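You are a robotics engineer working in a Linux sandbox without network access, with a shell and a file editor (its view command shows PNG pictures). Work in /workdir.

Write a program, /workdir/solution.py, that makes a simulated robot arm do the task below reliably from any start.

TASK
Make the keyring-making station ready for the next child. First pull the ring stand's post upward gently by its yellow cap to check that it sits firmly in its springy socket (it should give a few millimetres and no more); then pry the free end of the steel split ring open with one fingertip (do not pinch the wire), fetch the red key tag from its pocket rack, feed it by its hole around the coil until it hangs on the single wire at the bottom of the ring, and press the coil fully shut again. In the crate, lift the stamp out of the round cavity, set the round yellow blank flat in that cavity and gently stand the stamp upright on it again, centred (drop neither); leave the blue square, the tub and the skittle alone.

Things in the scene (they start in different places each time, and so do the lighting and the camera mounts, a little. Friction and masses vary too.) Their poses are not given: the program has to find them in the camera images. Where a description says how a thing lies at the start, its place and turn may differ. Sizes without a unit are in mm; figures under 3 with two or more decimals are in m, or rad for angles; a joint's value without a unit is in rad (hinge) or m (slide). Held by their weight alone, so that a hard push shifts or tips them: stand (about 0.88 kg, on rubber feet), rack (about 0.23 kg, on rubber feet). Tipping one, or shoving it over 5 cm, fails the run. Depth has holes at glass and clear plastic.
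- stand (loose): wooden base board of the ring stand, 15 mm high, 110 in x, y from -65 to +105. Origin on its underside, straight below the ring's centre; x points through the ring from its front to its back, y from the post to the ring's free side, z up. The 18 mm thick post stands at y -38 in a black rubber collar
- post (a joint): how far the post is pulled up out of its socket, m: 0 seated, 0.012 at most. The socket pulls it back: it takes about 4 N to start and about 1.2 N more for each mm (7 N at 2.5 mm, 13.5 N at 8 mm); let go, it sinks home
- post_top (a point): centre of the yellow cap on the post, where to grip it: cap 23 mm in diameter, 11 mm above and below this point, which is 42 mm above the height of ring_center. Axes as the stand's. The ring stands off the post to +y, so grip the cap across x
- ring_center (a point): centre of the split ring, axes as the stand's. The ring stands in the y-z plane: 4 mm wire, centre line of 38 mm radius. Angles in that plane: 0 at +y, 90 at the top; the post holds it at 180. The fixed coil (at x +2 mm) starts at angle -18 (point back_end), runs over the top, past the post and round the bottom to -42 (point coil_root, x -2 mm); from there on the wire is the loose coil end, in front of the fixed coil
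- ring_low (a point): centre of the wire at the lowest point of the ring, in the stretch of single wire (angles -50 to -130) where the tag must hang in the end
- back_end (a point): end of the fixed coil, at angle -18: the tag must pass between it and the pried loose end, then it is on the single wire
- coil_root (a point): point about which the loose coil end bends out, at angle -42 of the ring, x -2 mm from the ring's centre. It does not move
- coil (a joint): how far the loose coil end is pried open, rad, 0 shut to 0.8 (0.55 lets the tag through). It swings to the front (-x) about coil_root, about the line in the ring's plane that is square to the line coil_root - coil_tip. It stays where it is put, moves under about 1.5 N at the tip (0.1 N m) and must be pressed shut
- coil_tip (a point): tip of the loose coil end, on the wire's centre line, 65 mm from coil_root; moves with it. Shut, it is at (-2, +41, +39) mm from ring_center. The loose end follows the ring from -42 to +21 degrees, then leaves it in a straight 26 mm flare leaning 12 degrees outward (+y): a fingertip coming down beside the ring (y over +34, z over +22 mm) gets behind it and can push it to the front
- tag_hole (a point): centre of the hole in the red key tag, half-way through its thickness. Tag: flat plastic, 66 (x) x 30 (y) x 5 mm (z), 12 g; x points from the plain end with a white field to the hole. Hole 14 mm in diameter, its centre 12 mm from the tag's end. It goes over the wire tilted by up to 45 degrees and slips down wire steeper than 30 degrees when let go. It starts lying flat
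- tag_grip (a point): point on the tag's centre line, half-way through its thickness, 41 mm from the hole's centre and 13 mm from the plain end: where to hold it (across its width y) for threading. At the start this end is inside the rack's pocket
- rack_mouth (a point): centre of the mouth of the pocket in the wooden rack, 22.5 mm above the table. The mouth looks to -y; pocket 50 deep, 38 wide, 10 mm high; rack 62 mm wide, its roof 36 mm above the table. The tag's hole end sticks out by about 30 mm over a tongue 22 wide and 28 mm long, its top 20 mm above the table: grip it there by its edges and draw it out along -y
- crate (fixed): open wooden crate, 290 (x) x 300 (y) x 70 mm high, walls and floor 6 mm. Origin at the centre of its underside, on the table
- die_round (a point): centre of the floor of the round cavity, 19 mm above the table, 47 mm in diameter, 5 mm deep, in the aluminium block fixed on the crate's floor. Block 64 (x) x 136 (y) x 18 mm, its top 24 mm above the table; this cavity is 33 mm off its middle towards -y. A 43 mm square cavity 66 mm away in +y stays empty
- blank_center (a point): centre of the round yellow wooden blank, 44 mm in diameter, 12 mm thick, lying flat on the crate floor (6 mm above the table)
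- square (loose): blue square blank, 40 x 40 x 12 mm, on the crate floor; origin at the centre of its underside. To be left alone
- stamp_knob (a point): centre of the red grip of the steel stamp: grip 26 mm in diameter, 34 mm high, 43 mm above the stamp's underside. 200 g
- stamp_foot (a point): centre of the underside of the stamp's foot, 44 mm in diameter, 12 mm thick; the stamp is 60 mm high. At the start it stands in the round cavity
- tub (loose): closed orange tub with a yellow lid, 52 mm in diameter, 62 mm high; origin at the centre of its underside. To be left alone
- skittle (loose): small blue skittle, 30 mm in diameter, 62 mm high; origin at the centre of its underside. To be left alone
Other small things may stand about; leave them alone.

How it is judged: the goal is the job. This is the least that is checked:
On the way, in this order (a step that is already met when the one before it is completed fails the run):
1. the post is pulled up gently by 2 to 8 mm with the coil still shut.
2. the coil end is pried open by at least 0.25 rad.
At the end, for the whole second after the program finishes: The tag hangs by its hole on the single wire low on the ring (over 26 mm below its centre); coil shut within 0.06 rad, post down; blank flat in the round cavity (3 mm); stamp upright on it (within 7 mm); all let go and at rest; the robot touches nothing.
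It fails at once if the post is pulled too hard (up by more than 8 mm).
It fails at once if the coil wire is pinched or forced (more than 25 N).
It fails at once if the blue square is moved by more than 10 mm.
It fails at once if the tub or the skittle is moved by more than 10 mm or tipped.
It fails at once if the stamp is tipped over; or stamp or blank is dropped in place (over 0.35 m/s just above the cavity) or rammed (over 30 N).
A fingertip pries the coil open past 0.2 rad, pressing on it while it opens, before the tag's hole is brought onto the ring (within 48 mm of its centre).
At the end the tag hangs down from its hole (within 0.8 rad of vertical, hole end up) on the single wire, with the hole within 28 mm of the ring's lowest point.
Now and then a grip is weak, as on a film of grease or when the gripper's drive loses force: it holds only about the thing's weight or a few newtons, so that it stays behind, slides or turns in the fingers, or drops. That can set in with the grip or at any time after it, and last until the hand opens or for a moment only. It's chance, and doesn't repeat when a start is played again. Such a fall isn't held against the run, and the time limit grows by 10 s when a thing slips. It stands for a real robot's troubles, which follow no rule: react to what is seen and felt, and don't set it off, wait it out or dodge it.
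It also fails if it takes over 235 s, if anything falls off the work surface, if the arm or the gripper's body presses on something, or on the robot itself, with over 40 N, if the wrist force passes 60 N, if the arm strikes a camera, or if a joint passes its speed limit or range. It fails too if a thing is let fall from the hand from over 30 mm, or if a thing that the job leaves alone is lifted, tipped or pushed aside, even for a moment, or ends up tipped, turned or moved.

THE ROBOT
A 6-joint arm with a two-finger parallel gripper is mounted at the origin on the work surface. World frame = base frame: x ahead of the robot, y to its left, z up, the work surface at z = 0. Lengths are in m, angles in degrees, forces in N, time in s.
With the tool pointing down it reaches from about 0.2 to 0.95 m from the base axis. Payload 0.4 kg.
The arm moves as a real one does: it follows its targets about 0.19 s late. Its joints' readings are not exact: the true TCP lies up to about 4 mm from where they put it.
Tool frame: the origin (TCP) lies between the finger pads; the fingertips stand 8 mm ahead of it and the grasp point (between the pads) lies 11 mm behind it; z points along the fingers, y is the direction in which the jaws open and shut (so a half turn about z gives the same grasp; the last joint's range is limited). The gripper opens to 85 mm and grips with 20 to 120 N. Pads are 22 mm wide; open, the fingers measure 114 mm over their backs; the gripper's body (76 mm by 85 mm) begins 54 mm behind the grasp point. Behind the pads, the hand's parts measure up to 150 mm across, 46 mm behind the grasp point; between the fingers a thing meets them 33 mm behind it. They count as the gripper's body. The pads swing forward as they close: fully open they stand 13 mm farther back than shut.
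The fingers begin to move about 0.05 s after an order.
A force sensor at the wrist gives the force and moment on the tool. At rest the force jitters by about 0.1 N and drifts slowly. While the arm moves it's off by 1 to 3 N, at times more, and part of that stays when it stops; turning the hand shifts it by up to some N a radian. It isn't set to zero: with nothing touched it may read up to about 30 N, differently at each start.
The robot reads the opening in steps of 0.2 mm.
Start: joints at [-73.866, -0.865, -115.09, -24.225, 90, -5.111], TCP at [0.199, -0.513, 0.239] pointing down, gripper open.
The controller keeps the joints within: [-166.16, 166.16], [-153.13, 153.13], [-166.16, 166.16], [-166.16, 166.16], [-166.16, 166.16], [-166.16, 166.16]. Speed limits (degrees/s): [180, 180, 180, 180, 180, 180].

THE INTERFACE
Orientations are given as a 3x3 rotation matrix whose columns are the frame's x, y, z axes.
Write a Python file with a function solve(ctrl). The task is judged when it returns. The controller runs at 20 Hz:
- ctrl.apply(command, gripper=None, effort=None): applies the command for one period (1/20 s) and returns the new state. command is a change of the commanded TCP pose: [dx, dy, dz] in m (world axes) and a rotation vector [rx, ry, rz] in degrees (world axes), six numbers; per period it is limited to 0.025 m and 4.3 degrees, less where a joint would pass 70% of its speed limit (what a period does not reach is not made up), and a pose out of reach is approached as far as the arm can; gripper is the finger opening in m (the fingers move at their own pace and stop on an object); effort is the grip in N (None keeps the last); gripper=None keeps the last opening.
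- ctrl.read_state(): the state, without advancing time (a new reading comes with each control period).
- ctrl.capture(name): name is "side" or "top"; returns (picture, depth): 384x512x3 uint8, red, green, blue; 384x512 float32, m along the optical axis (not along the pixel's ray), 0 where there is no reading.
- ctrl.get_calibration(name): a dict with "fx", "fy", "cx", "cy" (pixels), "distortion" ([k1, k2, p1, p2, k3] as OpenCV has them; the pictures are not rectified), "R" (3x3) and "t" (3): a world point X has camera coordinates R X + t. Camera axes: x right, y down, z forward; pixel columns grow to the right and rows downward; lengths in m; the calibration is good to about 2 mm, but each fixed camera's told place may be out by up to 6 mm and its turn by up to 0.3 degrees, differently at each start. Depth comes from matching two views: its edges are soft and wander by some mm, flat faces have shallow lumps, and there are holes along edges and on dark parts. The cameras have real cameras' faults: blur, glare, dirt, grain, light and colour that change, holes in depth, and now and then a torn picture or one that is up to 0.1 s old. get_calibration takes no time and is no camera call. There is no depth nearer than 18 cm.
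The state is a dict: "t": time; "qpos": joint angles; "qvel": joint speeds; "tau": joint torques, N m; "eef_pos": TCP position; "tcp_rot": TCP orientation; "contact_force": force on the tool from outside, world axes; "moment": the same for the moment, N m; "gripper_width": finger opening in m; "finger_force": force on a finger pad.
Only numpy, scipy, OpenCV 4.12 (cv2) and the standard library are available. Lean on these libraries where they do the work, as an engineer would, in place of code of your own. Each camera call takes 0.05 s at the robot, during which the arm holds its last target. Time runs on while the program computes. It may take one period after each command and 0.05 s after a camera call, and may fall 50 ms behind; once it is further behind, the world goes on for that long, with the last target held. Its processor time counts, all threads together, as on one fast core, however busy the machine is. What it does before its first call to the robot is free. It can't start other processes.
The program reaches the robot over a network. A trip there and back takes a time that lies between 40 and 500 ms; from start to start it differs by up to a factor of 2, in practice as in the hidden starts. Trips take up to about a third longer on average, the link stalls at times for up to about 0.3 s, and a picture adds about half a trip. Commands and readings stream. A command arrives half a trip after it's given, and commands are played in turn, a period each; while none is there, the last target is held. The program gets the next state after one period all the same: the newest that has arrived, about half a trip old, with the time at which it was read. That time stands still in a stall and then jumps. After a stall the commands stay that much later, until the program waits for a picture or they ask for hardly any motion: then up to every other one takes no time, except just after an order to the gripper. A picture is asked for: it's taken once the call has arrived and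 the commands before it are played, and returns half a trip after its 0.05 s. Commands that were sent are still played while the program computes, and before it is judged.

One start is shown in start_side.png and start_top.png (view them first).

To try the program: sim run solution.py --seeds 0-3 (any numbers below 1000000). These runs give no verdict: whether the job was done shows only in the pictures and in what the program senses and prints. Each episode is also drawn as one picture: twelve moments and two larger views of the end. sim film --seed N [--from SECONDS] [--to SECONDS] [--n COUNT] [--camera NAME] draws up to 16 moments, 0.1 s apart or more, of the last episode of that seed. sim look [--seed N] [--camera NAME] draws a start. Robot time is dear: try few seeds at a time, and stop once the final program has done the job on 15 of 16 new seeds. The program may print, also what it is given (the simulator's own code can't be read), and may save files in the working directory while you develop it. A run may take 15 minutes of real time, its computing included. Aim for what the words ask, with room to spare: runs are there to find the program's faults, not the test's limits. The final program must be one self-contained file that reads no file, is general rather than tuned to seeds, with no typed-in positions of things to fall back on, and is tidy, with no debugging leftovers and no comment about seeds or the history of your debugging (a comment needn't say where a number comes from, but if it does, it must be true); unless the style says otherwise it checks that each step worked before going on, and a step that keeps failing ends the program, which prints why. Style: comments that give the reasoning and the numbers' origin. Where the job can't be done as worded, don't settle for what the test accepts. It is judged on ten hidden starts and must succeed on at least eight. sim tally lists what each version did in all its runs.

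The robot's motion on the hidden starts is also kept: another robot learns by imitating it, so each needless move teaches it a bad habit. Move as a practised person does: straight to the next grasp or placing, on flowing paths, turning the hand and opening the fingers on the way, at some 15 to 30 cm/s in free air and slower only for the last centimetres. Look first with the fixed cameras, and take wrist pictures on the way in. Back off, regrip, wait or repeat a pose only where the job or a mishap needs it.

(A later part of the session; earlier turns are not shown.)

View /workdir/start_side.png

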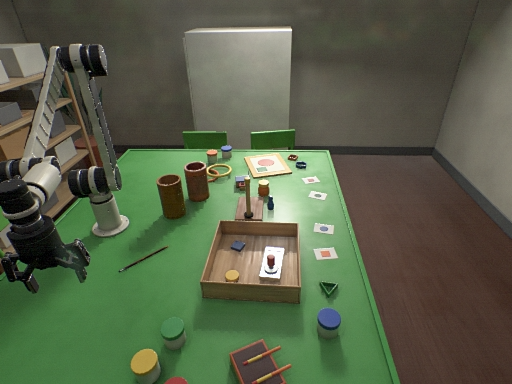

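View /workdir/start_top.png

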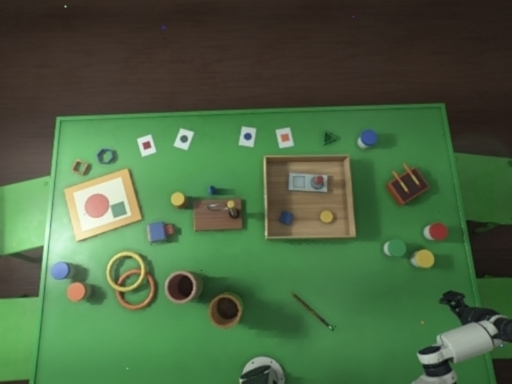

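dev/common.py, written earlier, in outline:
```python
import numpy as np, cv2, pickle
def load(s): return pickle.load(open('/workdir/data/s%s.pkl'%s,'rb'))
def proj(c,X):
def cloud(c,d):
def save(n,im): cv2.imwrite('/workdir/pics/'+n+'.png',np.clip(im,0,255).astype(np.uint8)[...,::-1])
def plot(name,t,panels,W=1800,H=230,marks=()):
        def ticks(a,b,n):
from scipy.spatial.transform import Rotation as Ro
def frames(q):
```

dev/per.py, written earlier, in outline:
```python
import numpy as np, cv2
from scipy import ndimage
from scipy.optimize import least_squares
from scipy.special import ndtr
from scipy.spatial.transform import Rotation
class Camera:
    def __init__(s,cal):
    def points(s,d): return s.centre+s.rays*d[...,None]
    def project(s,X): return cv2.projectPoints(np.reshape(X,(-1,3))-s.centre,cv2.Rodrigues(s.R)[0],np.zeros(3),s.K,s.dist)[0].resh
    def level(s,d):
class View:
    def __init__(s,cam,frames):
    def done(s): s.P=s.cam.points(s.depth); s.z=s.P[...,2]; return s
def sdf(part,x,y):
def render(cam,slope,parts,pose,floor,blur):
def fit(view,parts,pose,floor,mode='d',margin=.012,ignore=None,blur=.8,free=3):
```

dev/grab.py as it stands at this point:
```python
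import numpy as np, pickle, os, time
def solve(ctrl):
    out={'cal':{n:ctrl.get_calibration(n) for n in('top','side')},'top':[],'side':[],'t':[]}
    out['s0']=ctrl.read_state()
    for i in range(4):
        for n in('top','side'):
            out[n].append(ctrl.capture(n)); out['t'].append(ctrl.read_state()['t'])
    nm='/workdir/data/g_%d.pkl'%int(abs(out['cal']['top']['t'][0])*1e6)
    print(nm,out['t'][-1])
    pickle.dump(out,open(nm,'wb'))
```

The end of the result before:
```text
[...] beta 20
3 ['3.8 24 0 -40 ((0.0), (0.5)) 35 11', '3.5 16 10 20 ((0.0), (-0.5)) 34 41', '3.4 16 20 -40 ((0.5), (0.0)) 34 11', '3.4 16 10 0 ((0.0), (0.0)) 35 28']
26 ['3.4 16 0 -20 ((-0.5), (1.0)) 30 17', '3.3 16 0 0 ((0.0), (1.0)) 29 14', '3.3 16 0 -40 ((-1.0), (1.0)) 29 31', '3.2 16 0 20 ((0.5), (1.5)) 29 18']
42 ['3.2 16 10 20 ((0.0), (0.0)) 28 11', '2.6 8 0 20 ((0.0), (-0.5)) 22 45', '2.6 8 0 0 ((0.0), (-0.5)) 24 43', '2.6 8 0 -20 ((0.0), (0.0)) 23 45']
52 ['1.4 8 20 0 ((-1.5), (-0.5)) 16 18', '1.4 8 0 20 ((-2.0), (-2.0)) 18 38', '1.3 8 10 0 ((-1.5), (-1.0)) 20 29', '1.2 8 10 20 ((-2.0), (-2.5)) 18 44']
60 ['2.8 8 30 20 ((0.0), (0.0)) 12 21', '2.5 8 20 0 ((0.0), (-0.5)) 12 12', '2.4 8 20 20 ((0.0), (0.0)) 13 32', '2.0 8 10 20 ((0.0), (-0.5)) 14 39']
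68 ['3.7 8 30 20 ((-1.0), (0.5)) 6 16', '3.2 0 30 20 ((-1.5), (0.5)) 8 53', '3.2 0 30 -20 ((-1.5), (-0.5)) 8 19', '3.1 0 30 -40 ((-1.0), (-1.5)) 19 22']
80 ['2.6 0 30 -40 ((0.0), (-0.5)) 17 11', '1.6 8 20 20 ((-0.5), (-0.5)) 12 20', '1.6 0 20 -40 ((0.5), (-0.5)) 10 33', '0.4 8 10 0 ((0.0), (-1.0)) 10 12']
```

```bash
cd /workdir/dev; python3 -W ignore - <<'E'
from common import *
from per import *
D=pickle.load(open('../data/ex1.pkl','rb'))
cam=Camera(D['cal']['top']);cam.level(View(cam,D['C'][0]['top']).depth)
o=[]
for k in(1,3,6):
    c=D['C'][k];s=c['s'];top=s['eef_pos']-.26*s['tcp_rot'][:,2];u,v=cam.project(top)[0].round().astype(int)
    V=View(cam,c['top'][:1]).done();w=np.s_[v-22:v+38,u-25:u+25]
    zi=cv2.applyColorMap(np.clip(np.nan_to_num(V.z[w]-top[2]+.04)/.05*255,0,255).astype(np.uint8),cv2.COLORMAP_TURBO)[...,::-1].copy();zi[np.isnan(V.z[w])]=255
    o.append(np.vstack([cv2.resize(x,None,fx=10,fy=10,interpolation=0) for x in(np.sqrt(V.rgb[w]/255)*255,zi)]))
    m=np.linalg.norm(V.P[...,:2]-top[:2],axis=-1)<.018;m&=abs(V.z-top[2])<.015;print(np.mean(V.z[m])-top[2])
save('p',np.hstack(o))
E
```

View /workdir/pics/p.png

```text
-0.0027825717653516824
-0.00161540832861784
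-0.0031852470244482234
```

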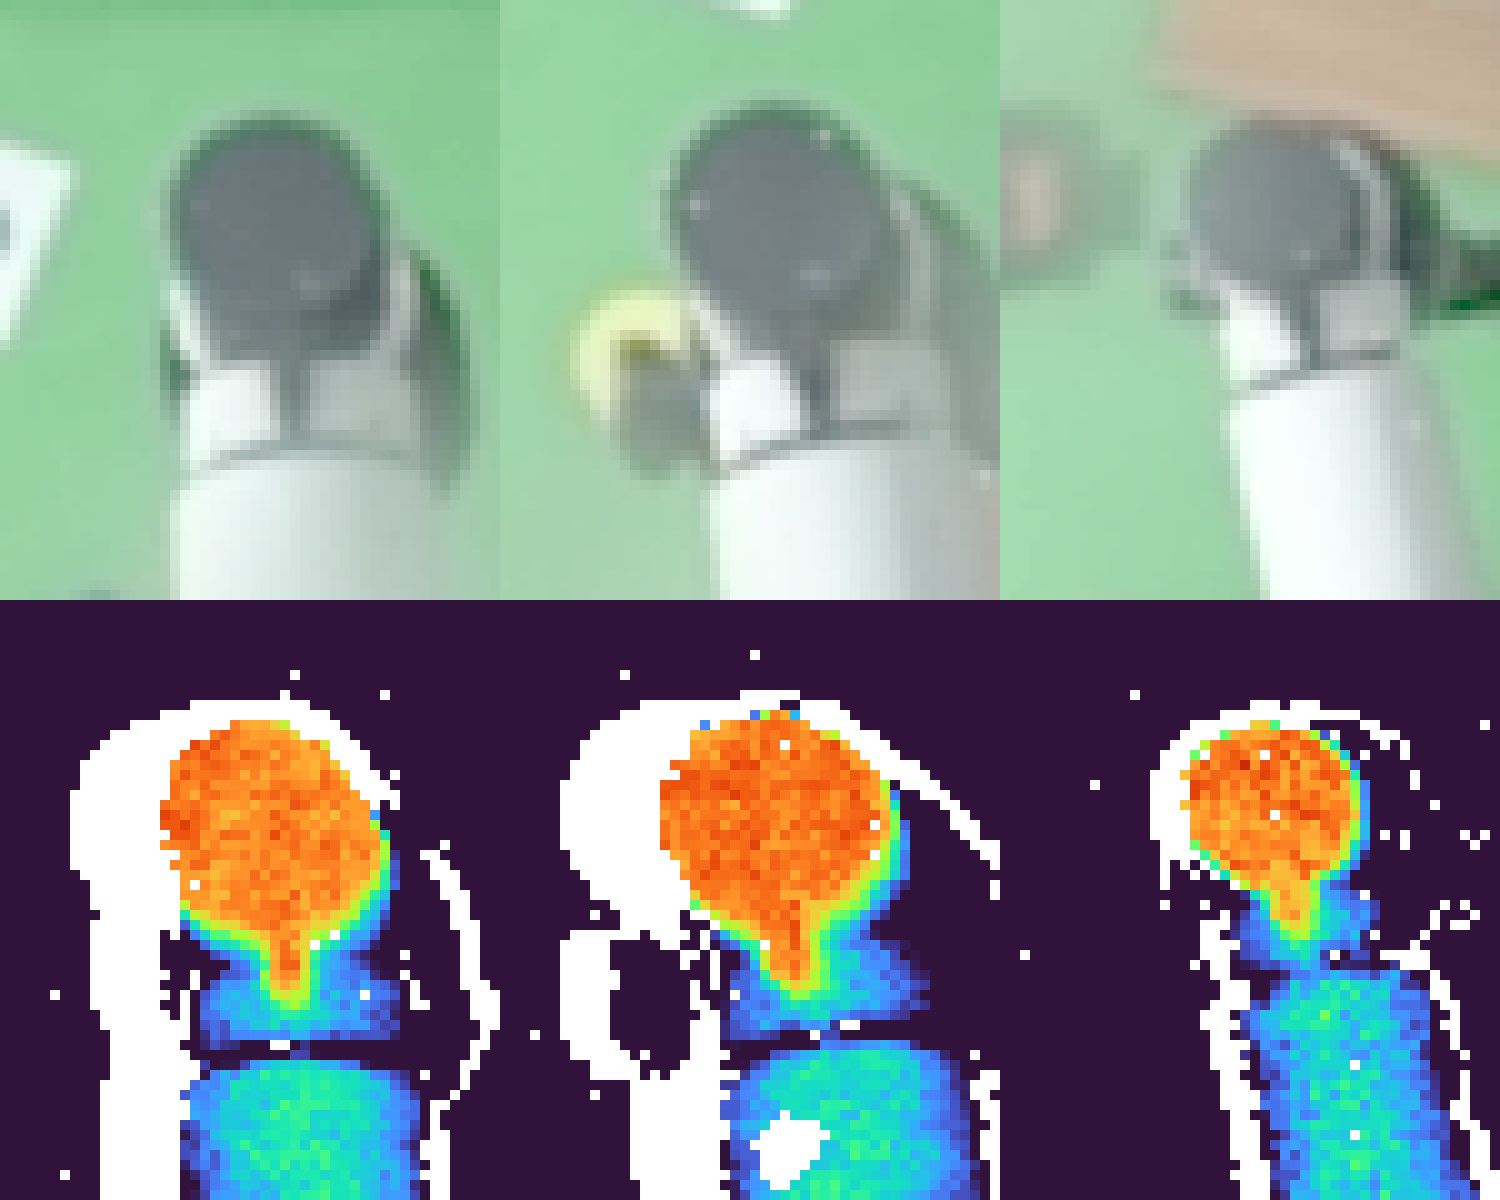

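```bash
cd /workdir; cat > dev/core.py <<'E'
import cv2
import numpy as np
from scipy import ndimage
from scipy.optimize import least_squares
from scipy.spatial.transform import Rotation, Slerp
from scipy.special import ndtr
from collections import namedtuple
from per import *
DT=.05; MM=1e-3; UP=np.array([0,0,1.])
FREE=.26; NEAR=.06; TURN=70.
def rot_z(a): return Rotation.from_rotvec([0,0,a]).as_matrix()
def hand_down(yaw): return rot_z(yaw)@np.diag([1.,-1,-1])
Leg=namedtuple('Leg','pos rot speed width',defaults=(None,FREE,None))
def tip_reach(w): return .008-(.0572-np.sqrt(.0575**2-(w/2-.0055)**2))
class Arm:
    def __init__(s,ctrl):
        s.ctrl=ctrl; s.state=ctrl.read_state(); s.log=[s.state]; s.error=np.zeros(3)
        s.target=s.state['eef_pos'].copy(); s.rot=s.state['tcp_rot'].copy()
    @property
    def pos(s): return s.target+s.error
    def step(s,pos=None,rot=None,width=None,effort=None):
        t=s.target if pos is None else pos-s.error; rot=s.rot if rot is None else rot
        s.state=s.ctrl.apply(np.r_[t-s.target,Rotation.from_matrix(rot@s.rot.T).as_rotvec(degrees=True)],gripper=width,effort=effort)
        s.target,s.rot=t,rot; s.log.append(s.state)
    def wait(s,T,**k):
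        for _ in range(round(T/DT)): s.step(**k)
    def mean(s,key,n=5): return np.mean([x[key] for x in s.log[-n:]],0)
    def move(s,*legs,blend=.45,stop=None):
        P=[s.pos];R=[s.rot];T=[0.];W={}
        for l in legs:
            r=R[-1] if l.rot is None else l.rot
            if l.width is not None: W[int((T[-1]+(blend/2 if T[-1] else 0))/DT)]=l.width
            T.append(T[-1]+max(np.linalg.norm(l.pos-P[-1])/l.speed,np.degrees(Rotation.from_matrix(r@R[-1].T).magnitude())/TURN,1e-3));P.append(np.array(l.pos,float));R.append(r)
        k=np.hanning(int(blend/DT)+2)[1:-1];k/=k.sum()
        t=np.clip(np.arange(2-len(k),np.ceil(T[-1]/DT)+len(k))*DT,0,T[-1])
        Q=Slerp(T,Rotation.from_matrix(R))(t).as_quat();Q[1:]*=np.cumprod(np.sign((Q[1:]*Q[:-1]).sum(1)))[:,None]
        X=np.c_[np.array([np.interp(t,T,c) for c in np.transpose(P)]).T,Q];X=np.array([np.convolve(c,k,'valid') for c in X.T]).T
        for i,(p,r) in enumerate(zip(X[:,:3],Rotation.from_quat(X[:,3:]).as_matrix())):
            s.step(p,r,W.get(i))
            if stop and stop(): return True
        return False
E
cat > dev/rec.py <<'E'
import pickle,numpy as np,sys,os
class Rec:
    def __init__(s,c): s.c=c;s.L=[];s.C=[];s.N=[];s.cal={n:c.get_calibration(n) for n in('top','side')}
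    def apply(s,cmd,gripper=None,effort=None):
        x=s.c.apply(cmd,gripper=gripper,effort=effort);s.L.append(dict(x,cmd=np.array(cmd),g=gripper));return x
    def read_state(s): return s.c.read_state()
    def get_calibration(s,n): return s.cal[n]
    def capture(s,n):
        f=s.c.capture(n);s.C.append((n,len(s.L),s.c.read_state(),f));return f
    def note(s,k,v=None): s.N.append((k,len(s.L),v))
    def dump(s):
        nm='/workdir/data/g_%d.pkl'%int(abs(s.cal['top']['t'][0])*1e7);print(nm)
        pickle.dump(dict(L=s.L,C=s.C,N=s.N,cal=s.cal),open(nm,'wb'))
E
cat > dev/go.sh <<'E'
#!/bin/bash
# go.sh program seeds prefix [--film]
cd /workdir; sim run $1 --seeds $2 $4 > /tmp/o.txt; grep -v '/workdir/data/g_' /tmp/o.txt
python3 - <<P
import re,os
for b in re.split(r'(?m)^(?=seed \d+: )',open('/tmp/o.txt').read()):
    s=re.match(r'seed (\d+)',b);f=re.search(r'/workdir/data/g_\d+.pkl',b)
    if s and f and os.path.exists(f[0]): os.rename(f[0],'/workdir/data/$3%s.pkl'%s[1])
P
E
chmod +x dev/go.sh
cat > dev/ex2.py <<'E'
import sys;sys.path.insert(0,'/workdir/dev')
from core import *
from rec import Rec
BOARD=[(0,.02,.055,.085,0,.015)]
def find_stand(V):
    P=V.P; m=(V.z>.172)&(V.z<.2)&(P[...,0]>.4)&(abs(P[...,1])<.3); l,n=ndimage.label(m); k=np.argmax(np.bincount(l[m])); cap=np.median(P[l==k],0)
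    Q=P[(abs(V.z-.015)<.005)&(np.linalg.norm(P[...,:2]-cap[:2],axis=-1)<.17)]
    best=max((((sdf(BOARD[0],*(((Q[:,:2]-cap[:2])@rot_z(a)[:2,:2])+[0,-.038]).T)<0).sum(),a) for a in np.radians(np.arange(-180,180,2))))[1]
    p0=np.r_[cap[:2]+.038*np.array([-np.sin(best),np.cos(best)]),best]
    return fit(V,BOARD,p0,0,'d',ignore=ndimage.binary_dilation(~(V.z<.028),iterations=2))[0]
def solve(ctrl):
    c=Rec(ctrl)
    try: run(c)
    finally: c.dump()
def run(c):
    cam=Camera(c.get_calibration('top'));a=Arm(c)
    V=View(cam,[c.capture('top') for i in range(4)]);cam.level(V.depth);V.done();[c.capture('side') for i in range(2)]
    st=find_stand(V);Z=rot_z(st[2]);S=lambda *p:np.r_[st[:2],.135]+Z@np.array(p)*MM;c.note('stand',st)
    a.move(Leg(S(0,-38,85),hand_down(st[2]-np.pi/2),width=.05));a.wait(.7)
    a.target,a.rot=a.state['eef_pos'].copy(),a.state['tcp_rot'].copy()
    V=View(cam,[c.capture('top') for i in range(3)]).done();[c.capture('side') for i in range(2)]
    top=a.target-.258*a.rot[:,2];m=(np.linalg.norm(V.P[...,:2]-top[:2],axis=-1)<.045)&(abs(V.z-top[2])<.01)
    m&=abs(V.z-np.median(V.z[m]))<.005;m=ndimage.binary_opening(ndimage.binary_fill_holes(m),np.ones((7,7)))
    a.error=np.nanmean(V.P[m],0)-top;print('err',a.error*1e3)
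    def probe(name,off):
        a.wait(.6);M0=a.mean('moment');c.note(name+'0');ax=a.rot[:,1]
        for w in np.arange(.042,.02,-.0005):
            a.step(width=w);f=np.cross(a.state['moment']-M0,a.rot[:,2])@ax/.2
            if abs(f)>.5:break
        c.note(name);d=-np.sign(f)*(a.state['gripper_width']-.023)/2*ax
        print(name,'cap - predicted (stand frame)',((a.pos+d-off)@Z*1e3).round(1));a.wait(.3,width=.046)
    a.move(Leg(S(3,-38,43+6),hand_down(st[2]-np.pi/2),NEAR));probe('x',S(0,-38,49))
    a.move(Leg(S(0,-38,70),None,NEAR),Leg(S(0,-41,72),hand_down(st[2]),NEAR),Leg(S(0,-41,53),None,NEAR));probe('y',S(0,-38,53))
    a.move(Leg(S(0,-38,72),None,NEAR));a.wait(.5,width=0)
    def touch(name,p):
        a.move(Leg(p+[0,0,.0125],None,NEAR));a.wait(.5);F0=a.mean('contact_force')
        a.move(Leg(p+[0,0,.003],None,.003),blend=.1,stop=lambda:a.state['contact_force'][2]-F0[2]>2);c.note(name)
        print(name,'touch - predicted %.1f'%((a.state['eef_pos'][2]+a.error[2]-.008-p[2])*1e3))
        a.move(Leg(a.pos+[0,0,.015],None,NEAR))
    touch('z',S(0,-38,53))
    p=S(-110,20,-135);a.move(Leg(S(-110,20,76)),Leg(p+[0,0,.03]));touch('table',p);a.wait(.4)
    [c.capture('top') for i in range(3)]
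E
dev/go.sh dev/ex2.py 1-6 c
```

```text
seed 1: ran (27.32 s)
  peaks (forces smoothed over 0.04 s; joint_speed as a share of its limit): {'wrist_N': 8.68, 'joint_speed': 0.39}
  printed:
    err [-5.70344037  2.80108866  0.30804912]
    x cap - predicted (stand frame) [10.5  0.   0. ]
    y cap - predicted (stand frame) [ 0.  -7.2  0. ]
    z touch - predicted -3.0
    table touch - predicted -1.8
seed 2: ran (27.45 s)
  peaks (forces smoothed over 0.04 s; joint_speed as a share of its limit): {'wrist_N': 8.0, 'joint_speed': 0.39}
  printed:
    err [ 0.93504902 -0.18185044  0.53392539]
    x cap - predicted (stand frame) [ 7.8  0.  -0. ]
    y cap - predicted (stand frame) [ 0. -6.  0.]
    z touch - predicted -2.9
    table touch - predicted -1.6
seed 3: ran (28.56 s)
  peaks (forces smoothed over 0.04 s; joint_speed as a share of its limit): {'wrist_N': 11.42, 'joint_speed': 0.39}
  printed:
    err [-1.61028911 -0.48516846 -0.76850999]
    x cap - predicted (stand frame) [8.7 0.  0. ]
    y cap - predicted (stand frame) [ 0.  -4.6  0. ]
    z touch - predicted -4.0
    table touch - predicted -2.6
seed 4: ran (27.66 s)
  peaks (forces smoothed over 0.04 s; joint_speed as a share of its limit): {'wrist_N': 6.65, 'joint_speed': 0.39}
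  printed:
    err [-4.3824801  -1.60882798 -0.34282142]
    x cap - predicted (stand frame) [8.8 0.  0. ]
    y cap - predicted (stand frame) [ 0.  -4.5  0. ]
    z touch - predicted -3.7
    table touch - predicted -2.5
seed 5: ran (27.36 s)
  peaks (forces smoothed over 0.04 s; joint_speed as a share of its limit): {'wrist_N': 6.81, 'joint_speed': 0.39}
  printed:
    err [-2.88963918 -1.14699291 -0.4467826 ]
    x cap - predicted (stand frame) [9.5 0.  0. ]
    y cap - predicted (stand frame) [-0. -6.  0.]
    z touch - predicted -3.9
    table touch - predicted -2.6
seed 6: ran (26.96 s)
  peaks (forces smoothed over 0.04 s; joint_speed as a share of its limit): {'wrist_N': 8.1, 'joint_speed': 0.39}
  printed:
    err [-4.78540563  2.64383243 -0.3777805 ]
    x cap - predicted (stand frame) [9. 0. 0.]
    y cap - predicted (stand frame) [-0. -6.  0.]
    z touch - predicted -3.6
    table touch - predicted -2.3
seed 1 drawn, picture: /workdir/pics/film_19_1.png
seed 2 drawn, picture: /workdir/pics/film_19_2.png
seed 3 drawn, picture: /workdir/pics/film_19_3.png
seed 4 drawn, picture: /workdir/pics/film_19_4.png
seed 5 drawn, picture: /workdir/pics/film_19_5.png
seed 6 drawn, picture: /workdir/pics/film_19_6.png
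6 run
```

```bash
cd /workdir/dev; cat > t3.py <<'E'
from common import *
from core import *
import ex2
np.set_printoptions(precision=1,suppress=True,linewidth=200)
def link_fit(V,s):
    p3,p4,p5,C,E=frames(s['qpos']); Q=(V.P[np.isfinite(V.z)]-p5)@E
    Q=Q[(Q[:,2]>-.122)&(Q[:,2]<-.056)&(np.hypot(Q[:,0],Q[:,1])<.048)]
    r=least_squares(lambda x:np.hypot(Q[:,0]-x[0],Q[:,1]-x[1])-x[2],[0,0,.032],loss='soft_l1',f_scale=.001)
    r2=least_squares(lambda x:np.hypot(Q[:,0]-x[0],Q[:,1]-x[1])-.033,[0,0],loss='soft_l1',f_scale=.001)
    return E@np.r_[r2.x,0],r.x[2]
def cap_fit(V,s):
    top=s['eef_pos']-.26*s['tcp_rot'][:,2];m=(np.linalg.norm(V.P[...,:2]-top[:2],axis=-1)<.045)&(abs(V.z-top[2])<.01)
    z=np.median(V.z[m]);m&=abs(V.z-z)<.007;m=ndimage.binary_opening(ndimage.binary_fill_holes(m),cv2.getStructuringElement(2,(9,9)))
    z=np.nanmedian(V.z[ndimage.binary_erosion(m,iterations=2)]);r=V.cam.rays[m];return (V.cam.centre+r*((z-V.cam.centre[2])/r[:,2:])).mean(0)-top
out=[]
for sd in range(1,7):
    D=pickle.load(open('../data/c%d.pkl'%sd,'rb'));L=D['L'];N={k:(i,v) for k,i,v in D['N']};st=N['stand'][1]
    tp=[c for c in D['C'] if c[0]=='top'];cam=Camera(D['cal']['top']);cam.level(View(cam,[c[3] for c in tp[:4]]).depth)
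    Z=rot_z(st[2]);cap=np.r_[st[:2],.188]+Z@[0,-.038,0];tr=np.zeros(3)
    for j,k in enumerate('xy'):
        i0,i=N[k+'0'][0],N[k][0];M0=np.mean([l['moment'] for l in L[i0-5:i0]],0);ax=L[i-1]['tcp_rot'][:,1]
        f=[np.cross(l['moment']-M0,l['tcp_rot'][:,2])@ax/.2 for l in L[i-4:i+3]]
        if sd<3:print(np.array(f),np.array([l['gripper_width']*1e3 for l in L[i-4:i+3]]),[l['finger_force'] for l in L[i-4:i+3]])
        p=L[i-1]['eef_pos']+np.sign(f[3])*(L[i-1]['gripper_width']-.023)/2*ax; tr[j]=(cap-p)@Z[:,j]
    tr=Z@tr; i=N['z'][0];tr[2]=.188-(L[i-1]['eef_pos'][2]-.008); zt=-(L[N['table'][0]-1]['eef_pos'][2]-.008)
    c=[cap_fit(View(cam,[x[3]]).done(),x[2]) for x in tp[4:]];l=[link_fit(View(cam,[x[3]]).done(),x[2]) for x in tp[4:]];ll=np.array([x[0] for x in l]);c=np.array(c)
    print(sd,'true',tr*1e3,'zt %.1f'%(zt*1e3),'cap-true',(c[:3].mean(0)-tr)*1e3,c[:3].std(0)*1e3,'link-true',(ll[:3].mean(0)-tr)*1e3,ll[:3].std(0)*1e3,'r %.1f'%(l[0][1]*1e3),'| low cap',(c[3:].mean(0)-np.r_[tr[:2],zt])*1e3,'link',(ll[3:].mean(0)-np.r_[tr[:2],zt])*1e3)
E
python3 -W ignore t3.py
```

```text
[-0.1  0.   0.1  0.5  2.9  3.3  1.8] [39.3 38.8 38.3 38.  37.4 36.9 37. ] [0.0, 0.0, 0.0, 0.25672880932688713, 1.4800992608070374, 1.6122639924287796, 1.009148508310318]
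[-0.1  0.1 -0.4 -0.8 -1.5 -2.1 -1.4] [33.1 32.6 31.8 31.3 30.8 30.4 30.5] [0.0, 0.0, 0.19271708093583584, 0.5018217489123344, 0.7828088477253914, 1.1009149253368378, 0.5719524621963501]
1 true [-1.   1.9  3.3] zt 2.1 cap-true [-4.8  0.1 -4.8] [0.2 0.5 0.1] link-true [ 0.9 -0.5 -4.4] [0.  0.4 0.1] r 28.9 | low cap [-2.2 -1.1 -4.2] link [ 0.5  1.2 -4. ]
[-0.   0.  -0.   0.7  2.5  3.2 -0.1] [34.  33.5 33.1 32.6 32.1 31.6 34. ] [0.0, 0.0, 0.0, 0.3840353898704052, 1.2270612269639969, 1.593971997499466, 0.0]
[ 0.1  0.1 -0.4 -0.9 -1.4 -1.9  0.1] [30.5 30.1 29.6 29.1 28.6 28.1 30.5] [0.0, 0.0, 0.21101356018334627, 0.5066933669149876, 0.7632975652813911, 1.0787244513630867, 0.0]
2 true [ 2.6 -0.8  3.4] zt 2.2 cap-true [-2.6  0.  -4.8] [0.5 0.4 0.2] link-true [-2.6 -1.1 -4.3] [0.  0.1 0.1] r 27.9 | low cap [-0.7  0.4 -4.8] link [-2.6  1.2 -4.4]
3 true [0.9 0.6 3.3] zt 1.9 cap-true [-2.6 -1.3 -5.8] [0.2 0.3 0.3] link-true [-0.9 -0.8 -5.6] [0.  0.6 0. ] r 28.4 | low cap [-0.5 -1.  -5.3] link [-1.  -0.2 -4.6]
4 true [-1.6 -1.5  3.4] zt 2.1 cap-true [-3.8 -1.  -5.2] [0.2 0.5 0.1] link-true [ 1.6  0.8 -5.7] [0.  0.3 0.2] r 29.0 | low cap [-0.1 -1.5 -4.5] link [ 1.7  1.1 -5.1]
5 true [ 0.6 -2.   3.4] zt 2.2 cap-true [-4.1 -0.  -5.4] [0.2 0.2 0.3] link-true [-0.5  0.6 -5.3] [0.  0.3 0.1] r 28.9 | low cap [-2.2 -0.8 -4.2] link [-0.3  0.9 -5.2]
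6 true [-1.9  2.2  3.3] zt 1.9 cap-true [-3.3 -0.1 -5.4] [0.6 0.3 0.1] link-true [ 2.   0.4 -5.3] [0.  0.3 0.2] r 27.9 | low cap [-2.8 -1.5 -4.4] link [ 1.7 -0.  -4.6]
```

```bash
cd /workdir/dev; cat > t4.py <<'E'
from common import *
from core import *
import ex2
np.set_printoptions(precision=1,suppress=True,linewidth=200)
RACK=[(0,.028,.031,.028,0,.036),(0,-.015,.015,.015,.02,.025),(0,-.014,.011,.014,.012,.02)]
BLOCK=[(0,.033,.032,.068,.006,.024)]
def blobs(V,lo,hi,op):
    m=ndimage.binary_opening((V.zs>lo)&(V.zs<hi),np.ones((op,op)));l,n=ndimage.label(m)
    for k in range(1,n+1):
        Q=V.P[(l==k)&np.isfinite(V.z)];(c,sz,a)=cv2.minAreaRect((Q[:,:2]*1e3).astype(np.float32));yield np.array(c)/1e3,sorted(sz),a,l==k
def stack(V,pose,acc,h):
    g=np.dstack(np.meshgrid(np.arange(-.09,.09,.0005),np.arange(-.08,.12,.0005)));X=np.dstack([g@rot_z(pose[2])[:2,:2].T+pose[:2],np.full(g.shape[:2],h)])
    uv=V.cam.project(X).reshape(g.shape).astype(np.float32);acc.append((cv2.remap(V.rgb,uv,None,cv2.INTER_CUBIC),cv2.remap(V.zs.astype(np.float32),uv,None,cv2.INTER_LINEAR)))
A=[];B=[]
for s in range(12):
    D=load(s);cam=Camera(D['cal']['top']);V=View(cam,D['top']);cam.level(V.depth);V.done();V.zs=cv2.medianBlur(np.nan_to_num(V.z).astype(np.float32),3)
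    r=[(c,sz,a,m) for c,sz,a,m in blobs(V,.031,.041,5)];print(s,[(c*1e3,np.array(sz)) for c,sz,a,m in r])
    c=min(r,key=lambda b:np.hypot(b[1][0]-52,b[1][1]-58))[0]
    best=None
    for a in(-.2,.2):
        p,b,e=fit(V,RACK,[*(c-rot_z(a)[:2,1]*.028),a],0)
    p,b,e=fit(V,RACK,p,0);stack(V,p,A,.025)
    r=[(c,sz,a,m) for c,sz,a,m in blobs(V,.0215,.028,3) if 50<sz[0]<75 and 80<sz[1]<150];print('   rack',p*[1e3,1e3,57.3],'%.2f'%e,[(c*1e3,np.array(sz)) for c,sz,a,m in r])
    c=r[0][0];ign=ndimage.binary_dilation(~(V.z<.034),iterations=2);p,b,e=fit(V,BLOCK,[c[0],c[1]-.033,0],.006,ignore=ign);p,b,e=fit(V,BLOCK,p,.006,ignore=ign);stack(V,p,B,.024)
    k,b,e=fit(V,[(0,0,.013,None,.045,.079)],p,.03,free=2);print('   block',p*[1e3,1e3,57.3],'knob-cav',(k-p)[:2]*1e3)
o=[]
for X in(A,B):
    z=np.mean([a[1] for a in X],0);o+=[np.mean([a[0] for a in X],0)[::-1],cv2.applyColorMap(np.clip(z/.04*255,0,255).astype(np.uint8),cv2.COLORMAP_TURBO)[::-1,:,::-1]]
o=[cv2.resize(np.ascontiguousarray(x).astype(np.uint8),None,fx=2,fy=2) for x in o]
for x in o: x[::40,::4]=255;x[::4,::40]=255;x[480,:]=0;x[:,360]=0
save('p',np.vstack([np.hstack(o[:2]),np.hstack(o[2:])]))
E
python3 -W ignore t4.py
```

View /workdir/pics/p.png

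```text
0 [(array([ 622.8, -549.5]), array([ 85.3, 118.6])), (array([505.8, 336.1]), array([47.1, 53.5]))]
   rack [506.8 308.3   0.6] 0.87 []
Traceback (most recent call last):
  File "/workdir/dev/t4.py", line 24, in <module>
    c=r[0][0];ign=ndimage.binary_dilation(~(V.z<.034),iterations=2);p,b,e=fit(V,BLOCK,[c[0],c[1]-.033,0],.006,ignore=ign);p,b,e=fit(V,BLOCK,p,.006,ignore=ign);stack(V,p,B,.024)
      ~^^^
IndexError: list index out of range
```

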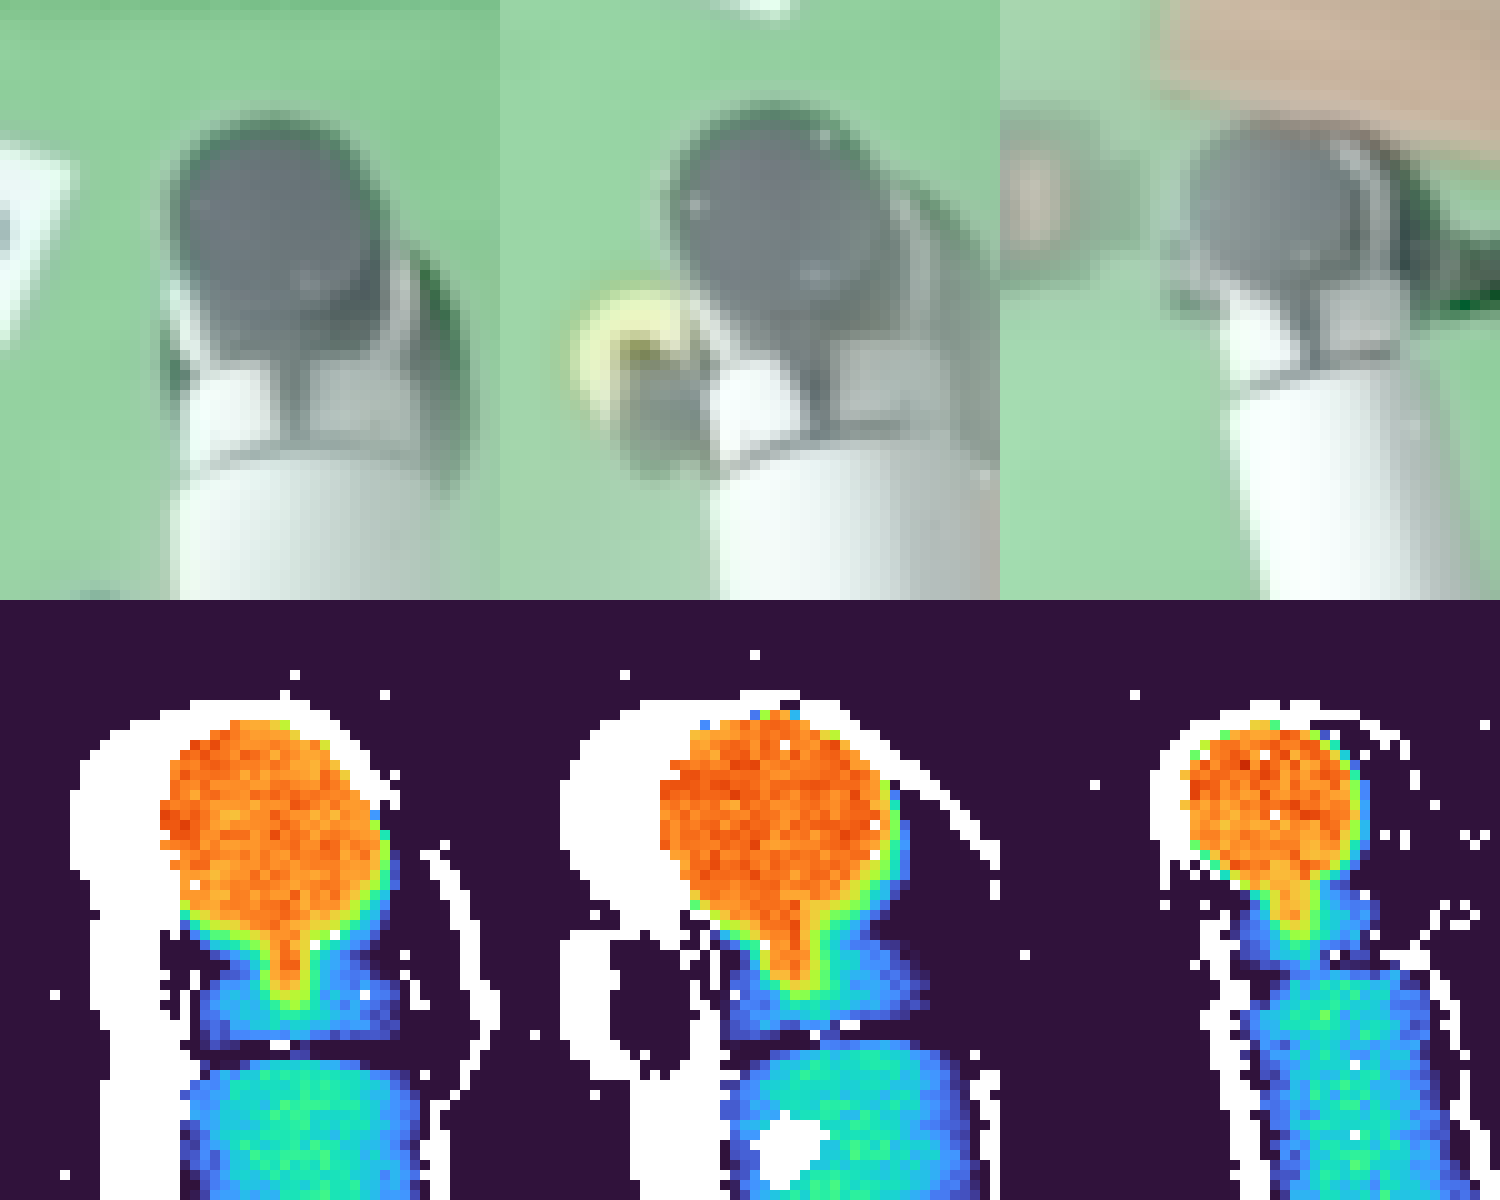

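```bash
cd /workdir/dev; sed -i 's/blobs(V,.0215,.028,3) if 50<sz\[0\]<75 and 80<sz\[1\]<150/blobs(V,.015,.09,5) if 55<sz[0]<75 and 125<sz[1]<150/; s/print(s,\[(c\*1e3,np.array(sz)) for c,sz,a,m in r\])/pass/' t4.py; python3 -W ignore t4.py
```

View /workdir/pics/p.png

```text
   rack [506.8 308.3   0.6] 0.87 [(array([ 593.8, -207.3]), array([ 63.8, 136.4]))]
   block [ 590.8 -240.1   -5.3] knob-cav [-0.3  1.7]
   rack [473.5 280.6  -5.9] 1.11 [(array([ 559.3, -175.1]), array([ 66.1, 135.1]))]
   block [ 555.8 -206.7   -3.7] knob-cav [-0.7 -0.8]
   rack [504.4 302.1 -18.5] 1.01 [(array([ 647.8, -207.5]), array([ 64.6, 137.3]))]
   block [ 643.9 -240.5   -4.7] knob-cav [0.6 2.5]
   rack [495.9 292.9 -16.5] 1.02 [(array([ 656.4, -231.8]), array([ 69.7, 137.5]))]
   block [ 656.8 -263.7    2.8] knob-cav [-2.8  1.8]
   rack [473.6 286.7 -16.9] 1.00 [(array([ 607. , -157.5]), array([ 69.3, 135.9]))]
   block [ 605.  -189.9   -0.7] knob-cav [-0.4 -1. ]
   rack [421.8 281.5 -13.8] 0.99 [(array([ 553., -146.]), array([ 66.4, 137.8]))]
   block [ 550.8 -177.6   -3.3] knob-cav [-1.9  2.1]
   rack [539.9 267.7 -17. ] 0.95 [(array([ 618.8, -220.6]), array([ 70.8, 134.9]))]
   block [ 618.9 -252.6    2. ] knob-cav [-0.7  1.1]
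   rack [486.8 278.    1.2] 0.93 [(array([ 608.1, -163. ]), array([ 67.7, 138.1]))]
   block [ 613.  -193.9    7.6] knob-cav [0.4 1.3]
   rack [549.1 255.5 -16.4] 0.99 [(array([ 600.3, -210.3]), array([ 69.5, 137.2]))]
   block [ 599.6 -242.     0.5] knob-cav [-1.9 -0.2]
   rack [526.7 282.9   8.3] 1.01 [(array([ 607.6, -179.5]), array([ 68.4, 140.3]))]
   block [ 608.8 -210.8    4.1] knob-cav [-0.5  1.3]
   rack [456.9 244.5   4.1] 0.89 [(array([619.2,  93.3]), array([ 67.2, 126.1])), (array([ 628.8, -245.7]), array([ 66.9, 142.7]))]
   block [586.2  79.6 -13.4] knob-cav [ 42.7 -47.8]
   rack [475.2 313.8 -20.9] 1.08 [(array([ 585. , -168.7]), array([ 68.1, 137.4]))]
   block [ 585.8 -201.3    3.3] knob-cav [0.1 1.6]
```

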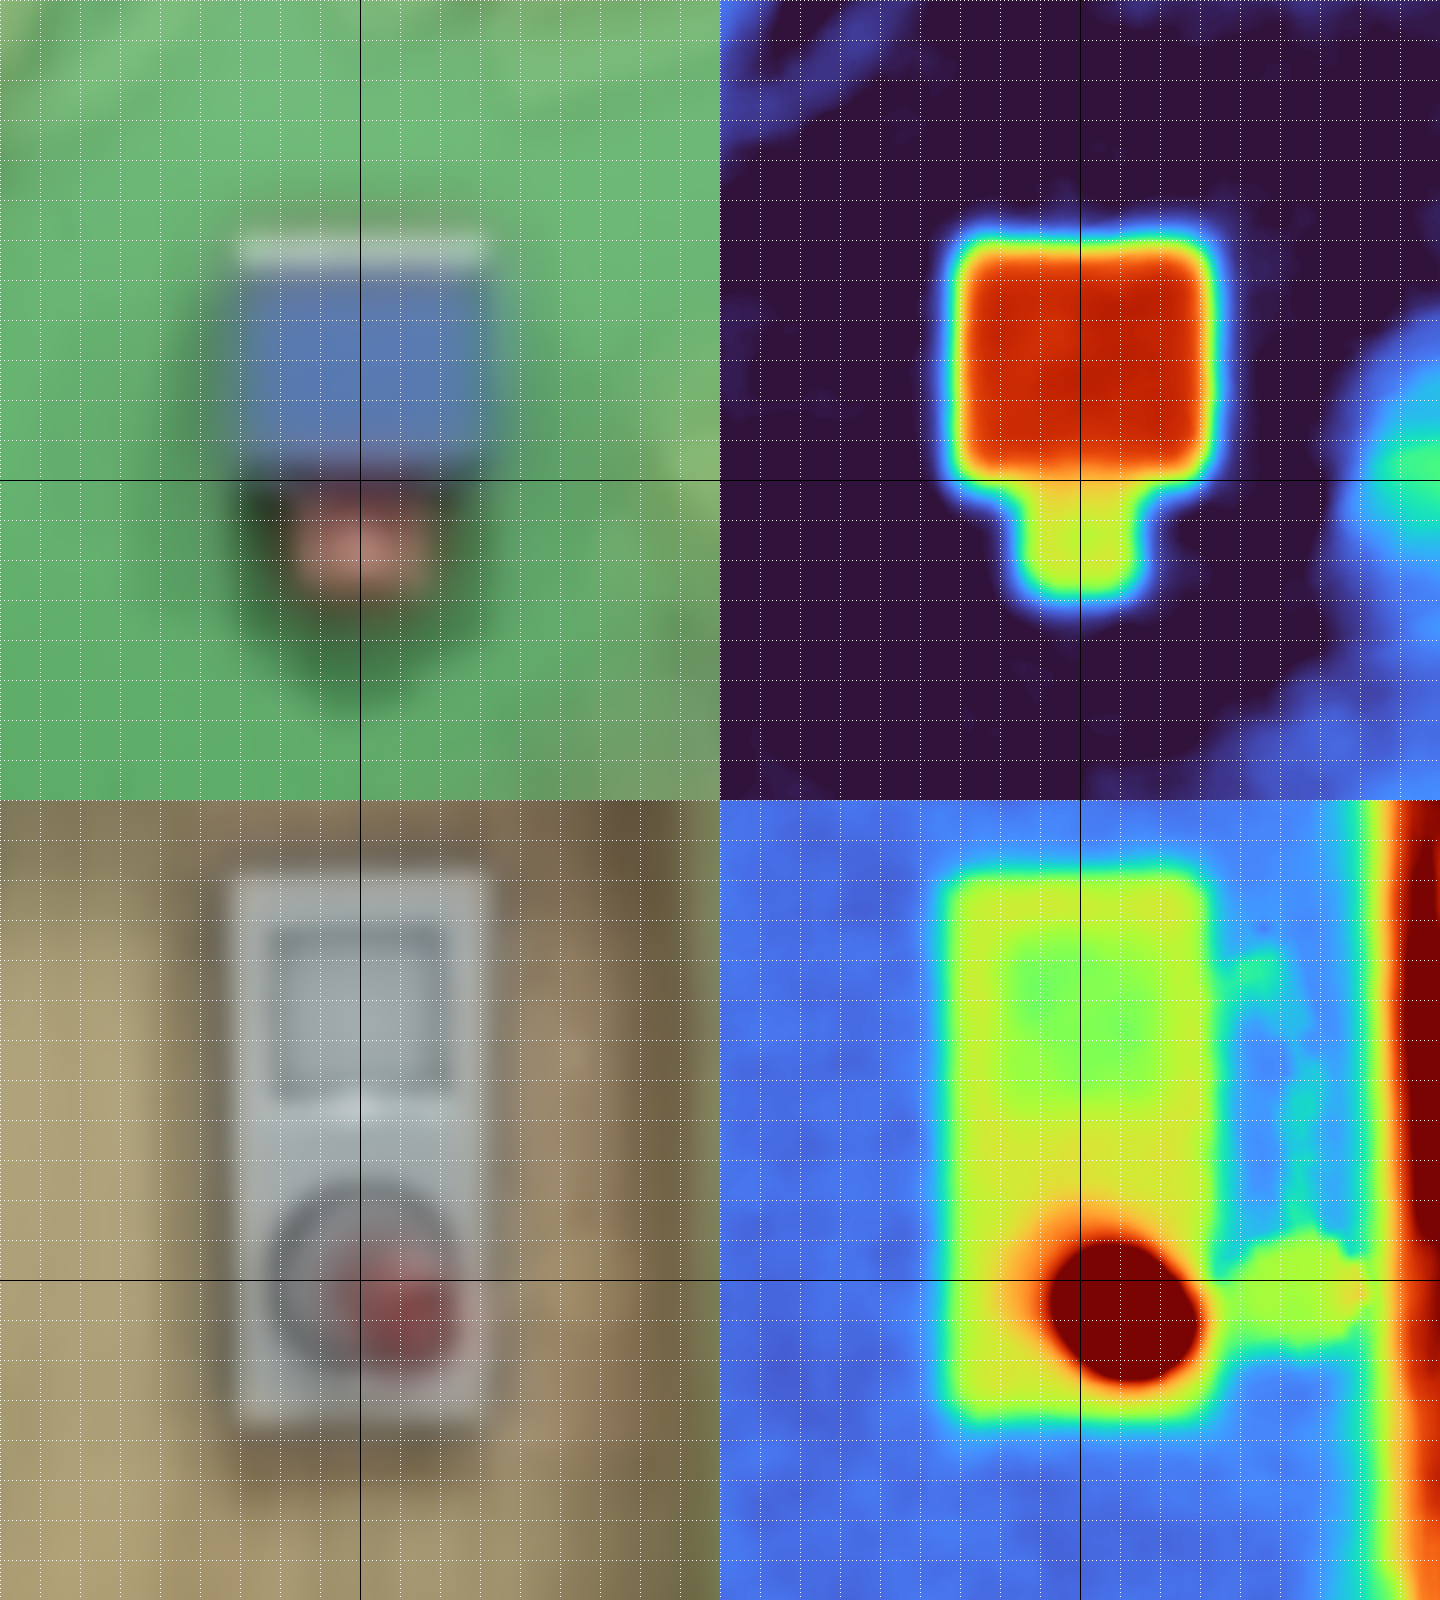

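```bash
cd /workdir/dev; cat > t5.py <<'E'
from common import *
from core import *
np.set_printoptions(precision=1,suppress=True,linewidth=200)
BLOCK=[(0,.033,.032,.068,.006,.024)]
BLANK=[(0,0,.022,None,.006,.018)]
def blobs(V,m,op):
    m=ndimage.binary_opening(m,np.ones((op,op)));l,n=ndimage.label(m)
    for k in range(1,n+1):
        Q=V.P[(l==k)&np.isfinite(V.z)]
        if len(Q)<10: continue
        (c,sz,a)=cv2.minAreaRect((Q[:,:2]*1e3).astype(np.float32));yield np.array(c)/1e3,sorted(sz),a,l==k
def outline(part):
    cx,cy,hx,hy,z0,z1=part
    if hy is None:
        a=np.linspace(0,2*np.pi,48,endpoint=False);n=np.c_[np.cos(a),np.sin(a)];return n*hx+[cx,cy],n
    P=[];N=[]
    for s in(-1,1):
        for y in np.arange(-hy+.006,hy-.005,.003):P.append((s*hx,y));N.append((s,0))
        for x in np.arange(-hx+.006,hx-.005,.003):P.append((x,s*hy));N.append((0,s))
    return np.array(P)+[cx,cy],np.array(N,float)
def edges(V,part,pose):
    P,N=outline(part);R=rot_z(pose[2])[:2,:2];P=P@R.T;N=N@R.T;d=np.arange(-.006,.0061,.0005)
    X=P[:,None]+N[:,None]*d[:,None]+pose[:2];uv=V.cam.project(np.dstack([X,np.full(X.shape[:2],part[5])])).reshape(X.shape)
    Y=V.rgb@np.array([.299,.587,.114]);I=ndimage.map_coordinates(Y,[uv[...,1],uv[...,0]],order=3);g=-np.gradient(I,axis=1)
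    k=g.argmax(1);w=g.max(1)*(k>0)*(k<len(d)-1);w=np.clip(w,0,np.percentile(w,70));w/=w.max();off=d[k]
    A=np.c_[N,np.ones(len(N))] if part[3] is None else np.c_[N,np.ones(len(N)),P[:,0]*N[:,1]-P[:,1]*N[:,0]]
    r=least_squares(lambda x:w*(A@x-off),np.zeros(A.shape[1]),loss='cauchy',f_scale=.0005)
    return r.x*1e3,np.median(g.max(1))
for s in range(12):
    D=load(s);cam=Camera(D['cal']['top']);V=View(cam,D['top']);cam.level(V.depth);V.done();V.zs=cv2.medianBlur(np.nan_to_num(V.z).astype(np.float32),3)
    V.rgb=np.mean([f[0] for f in D['top']],0)
    c=[b[0] for b in blobs(V,(V.zs>.015)&(V.zs<.09),5) if 55<b[1][0]<75 and 125<b[1][1]<150 and b[0][1]<0][0]
    ign=ndimage.binary_dilation(~(V.z<.034),iterations=2);p,b,e=fit(V,BLOCK,[c[0],c[1]-.033,0],.006,ignore=ign);p,b,e=fit(V,BLOCK,p,.006,ignore=ign)
    bl=[b for b in blobs(V,(V.zs>.012)&(V.zs<.03),5) if 33<b[1][0]<55 and b[1][1]<55 and np.linalg.norm(b[0]-c)<.22]
    b=max(bl,key=lambda b:(V.rgb[b[3]]@[1,1,-2]).mean());q,_,_=fit(V,BLANK,[*b[0],0],.006,free=2)
    k,b,e=fit(V,[(0,0,.013,None,.045,.079)],p,.03,free=2)
    print(s,'block',*edges(V,BLOCK[0],p),'knob',(k-p)[:2]*1e3,'blank',*edges(V,BLANK[0],q),(q-p)[:2]*1e3)
E
python3 -W ignore t5.py
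```

```text
0 block [ 0.8 -0.6 -0.4  9. ] 6.477184071592916 knob [-0.3  1.7] blank [-2.7  0.7 -0.7] 4.515469072056057 [-137.6  -34.9]
1 block [ 0.8 -0.6  0.2 -7.9] 3.976857821244245 knob [-0.7 -0.8] blank [ 3.   1.4 -1.9] 0.25184825514540066 [-108.8  113. ]
2 block [ 3.2 -0.1  0.2 48.5] 2.690433990454494 knob [0.6 2.5] blank [ 1.2  0.5 -0.6] 2.6432867997966625 [-131.2  -50.3]
3 block [ -1.4   2.8  -1.4 -10.9] 4.1617223000926415 knob [-2.8  1.8] blank [ 0.  -0.1 -1. ] 3.460431400249476 [-123.1   84.6]
4 block [-0.5 -0.9 -0.3 15.2] 5.4277436950698 knob [-0.4 -1. ] blank [ 0.3 -1.6 -0.8] 4.590620820486489 [-132.3   81.3]
5 block [-0.  -1.3 -0.2 14.3] 6.212232711333208 knob [-1.9  2.1] blank [ 0.  -1.2 -0.3] 7.381463765124842 [-124.2  101.9]
6 block [ 0.4  0.4 -0.7 19. ] 4.5840034939560965 knob [-0.7  1.1] blank [ 3.1  3.5 -1.4] 0.22493401167707816 [-119.5  111.1]
7 block [-0.4 -1.  -0.6 -4.3] 4.572626254057166 knob [0.4 1.3] blank [-1.3  0.4 -4.3] 0.35484606687920106 [-145.3   80.9]
8 block [-0.3  0.8 -0.3  8.4] 4.75814007675384 knob [-1.9 -0.2] blank [ 0.6 -1.7 -0.4] 3.2965253312105567 [-117.8  -43.4]
9 block [ 0.2  0.1 -0.  38. ] 7.321658281863272 knob [-0.5  1.3] blank [ 0.  -0.6  0. ] 7.039984708033025 [-123.    90.9]
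10 block [  0.2   2.1  -0.9 -21.6] 5.251306703106344 knob [1.  2.2] blank [ 2.2  2.  -0.8] 5.973715644225024 [-131.7   72.6]
11 block [ 0.7  0.6 -0.4  2.6] 4.131688153651282 knob [0.1 1.6] blank [-0.2 -0.9 -0.4] 5.345003395838695 [-135.7   96.4]
```

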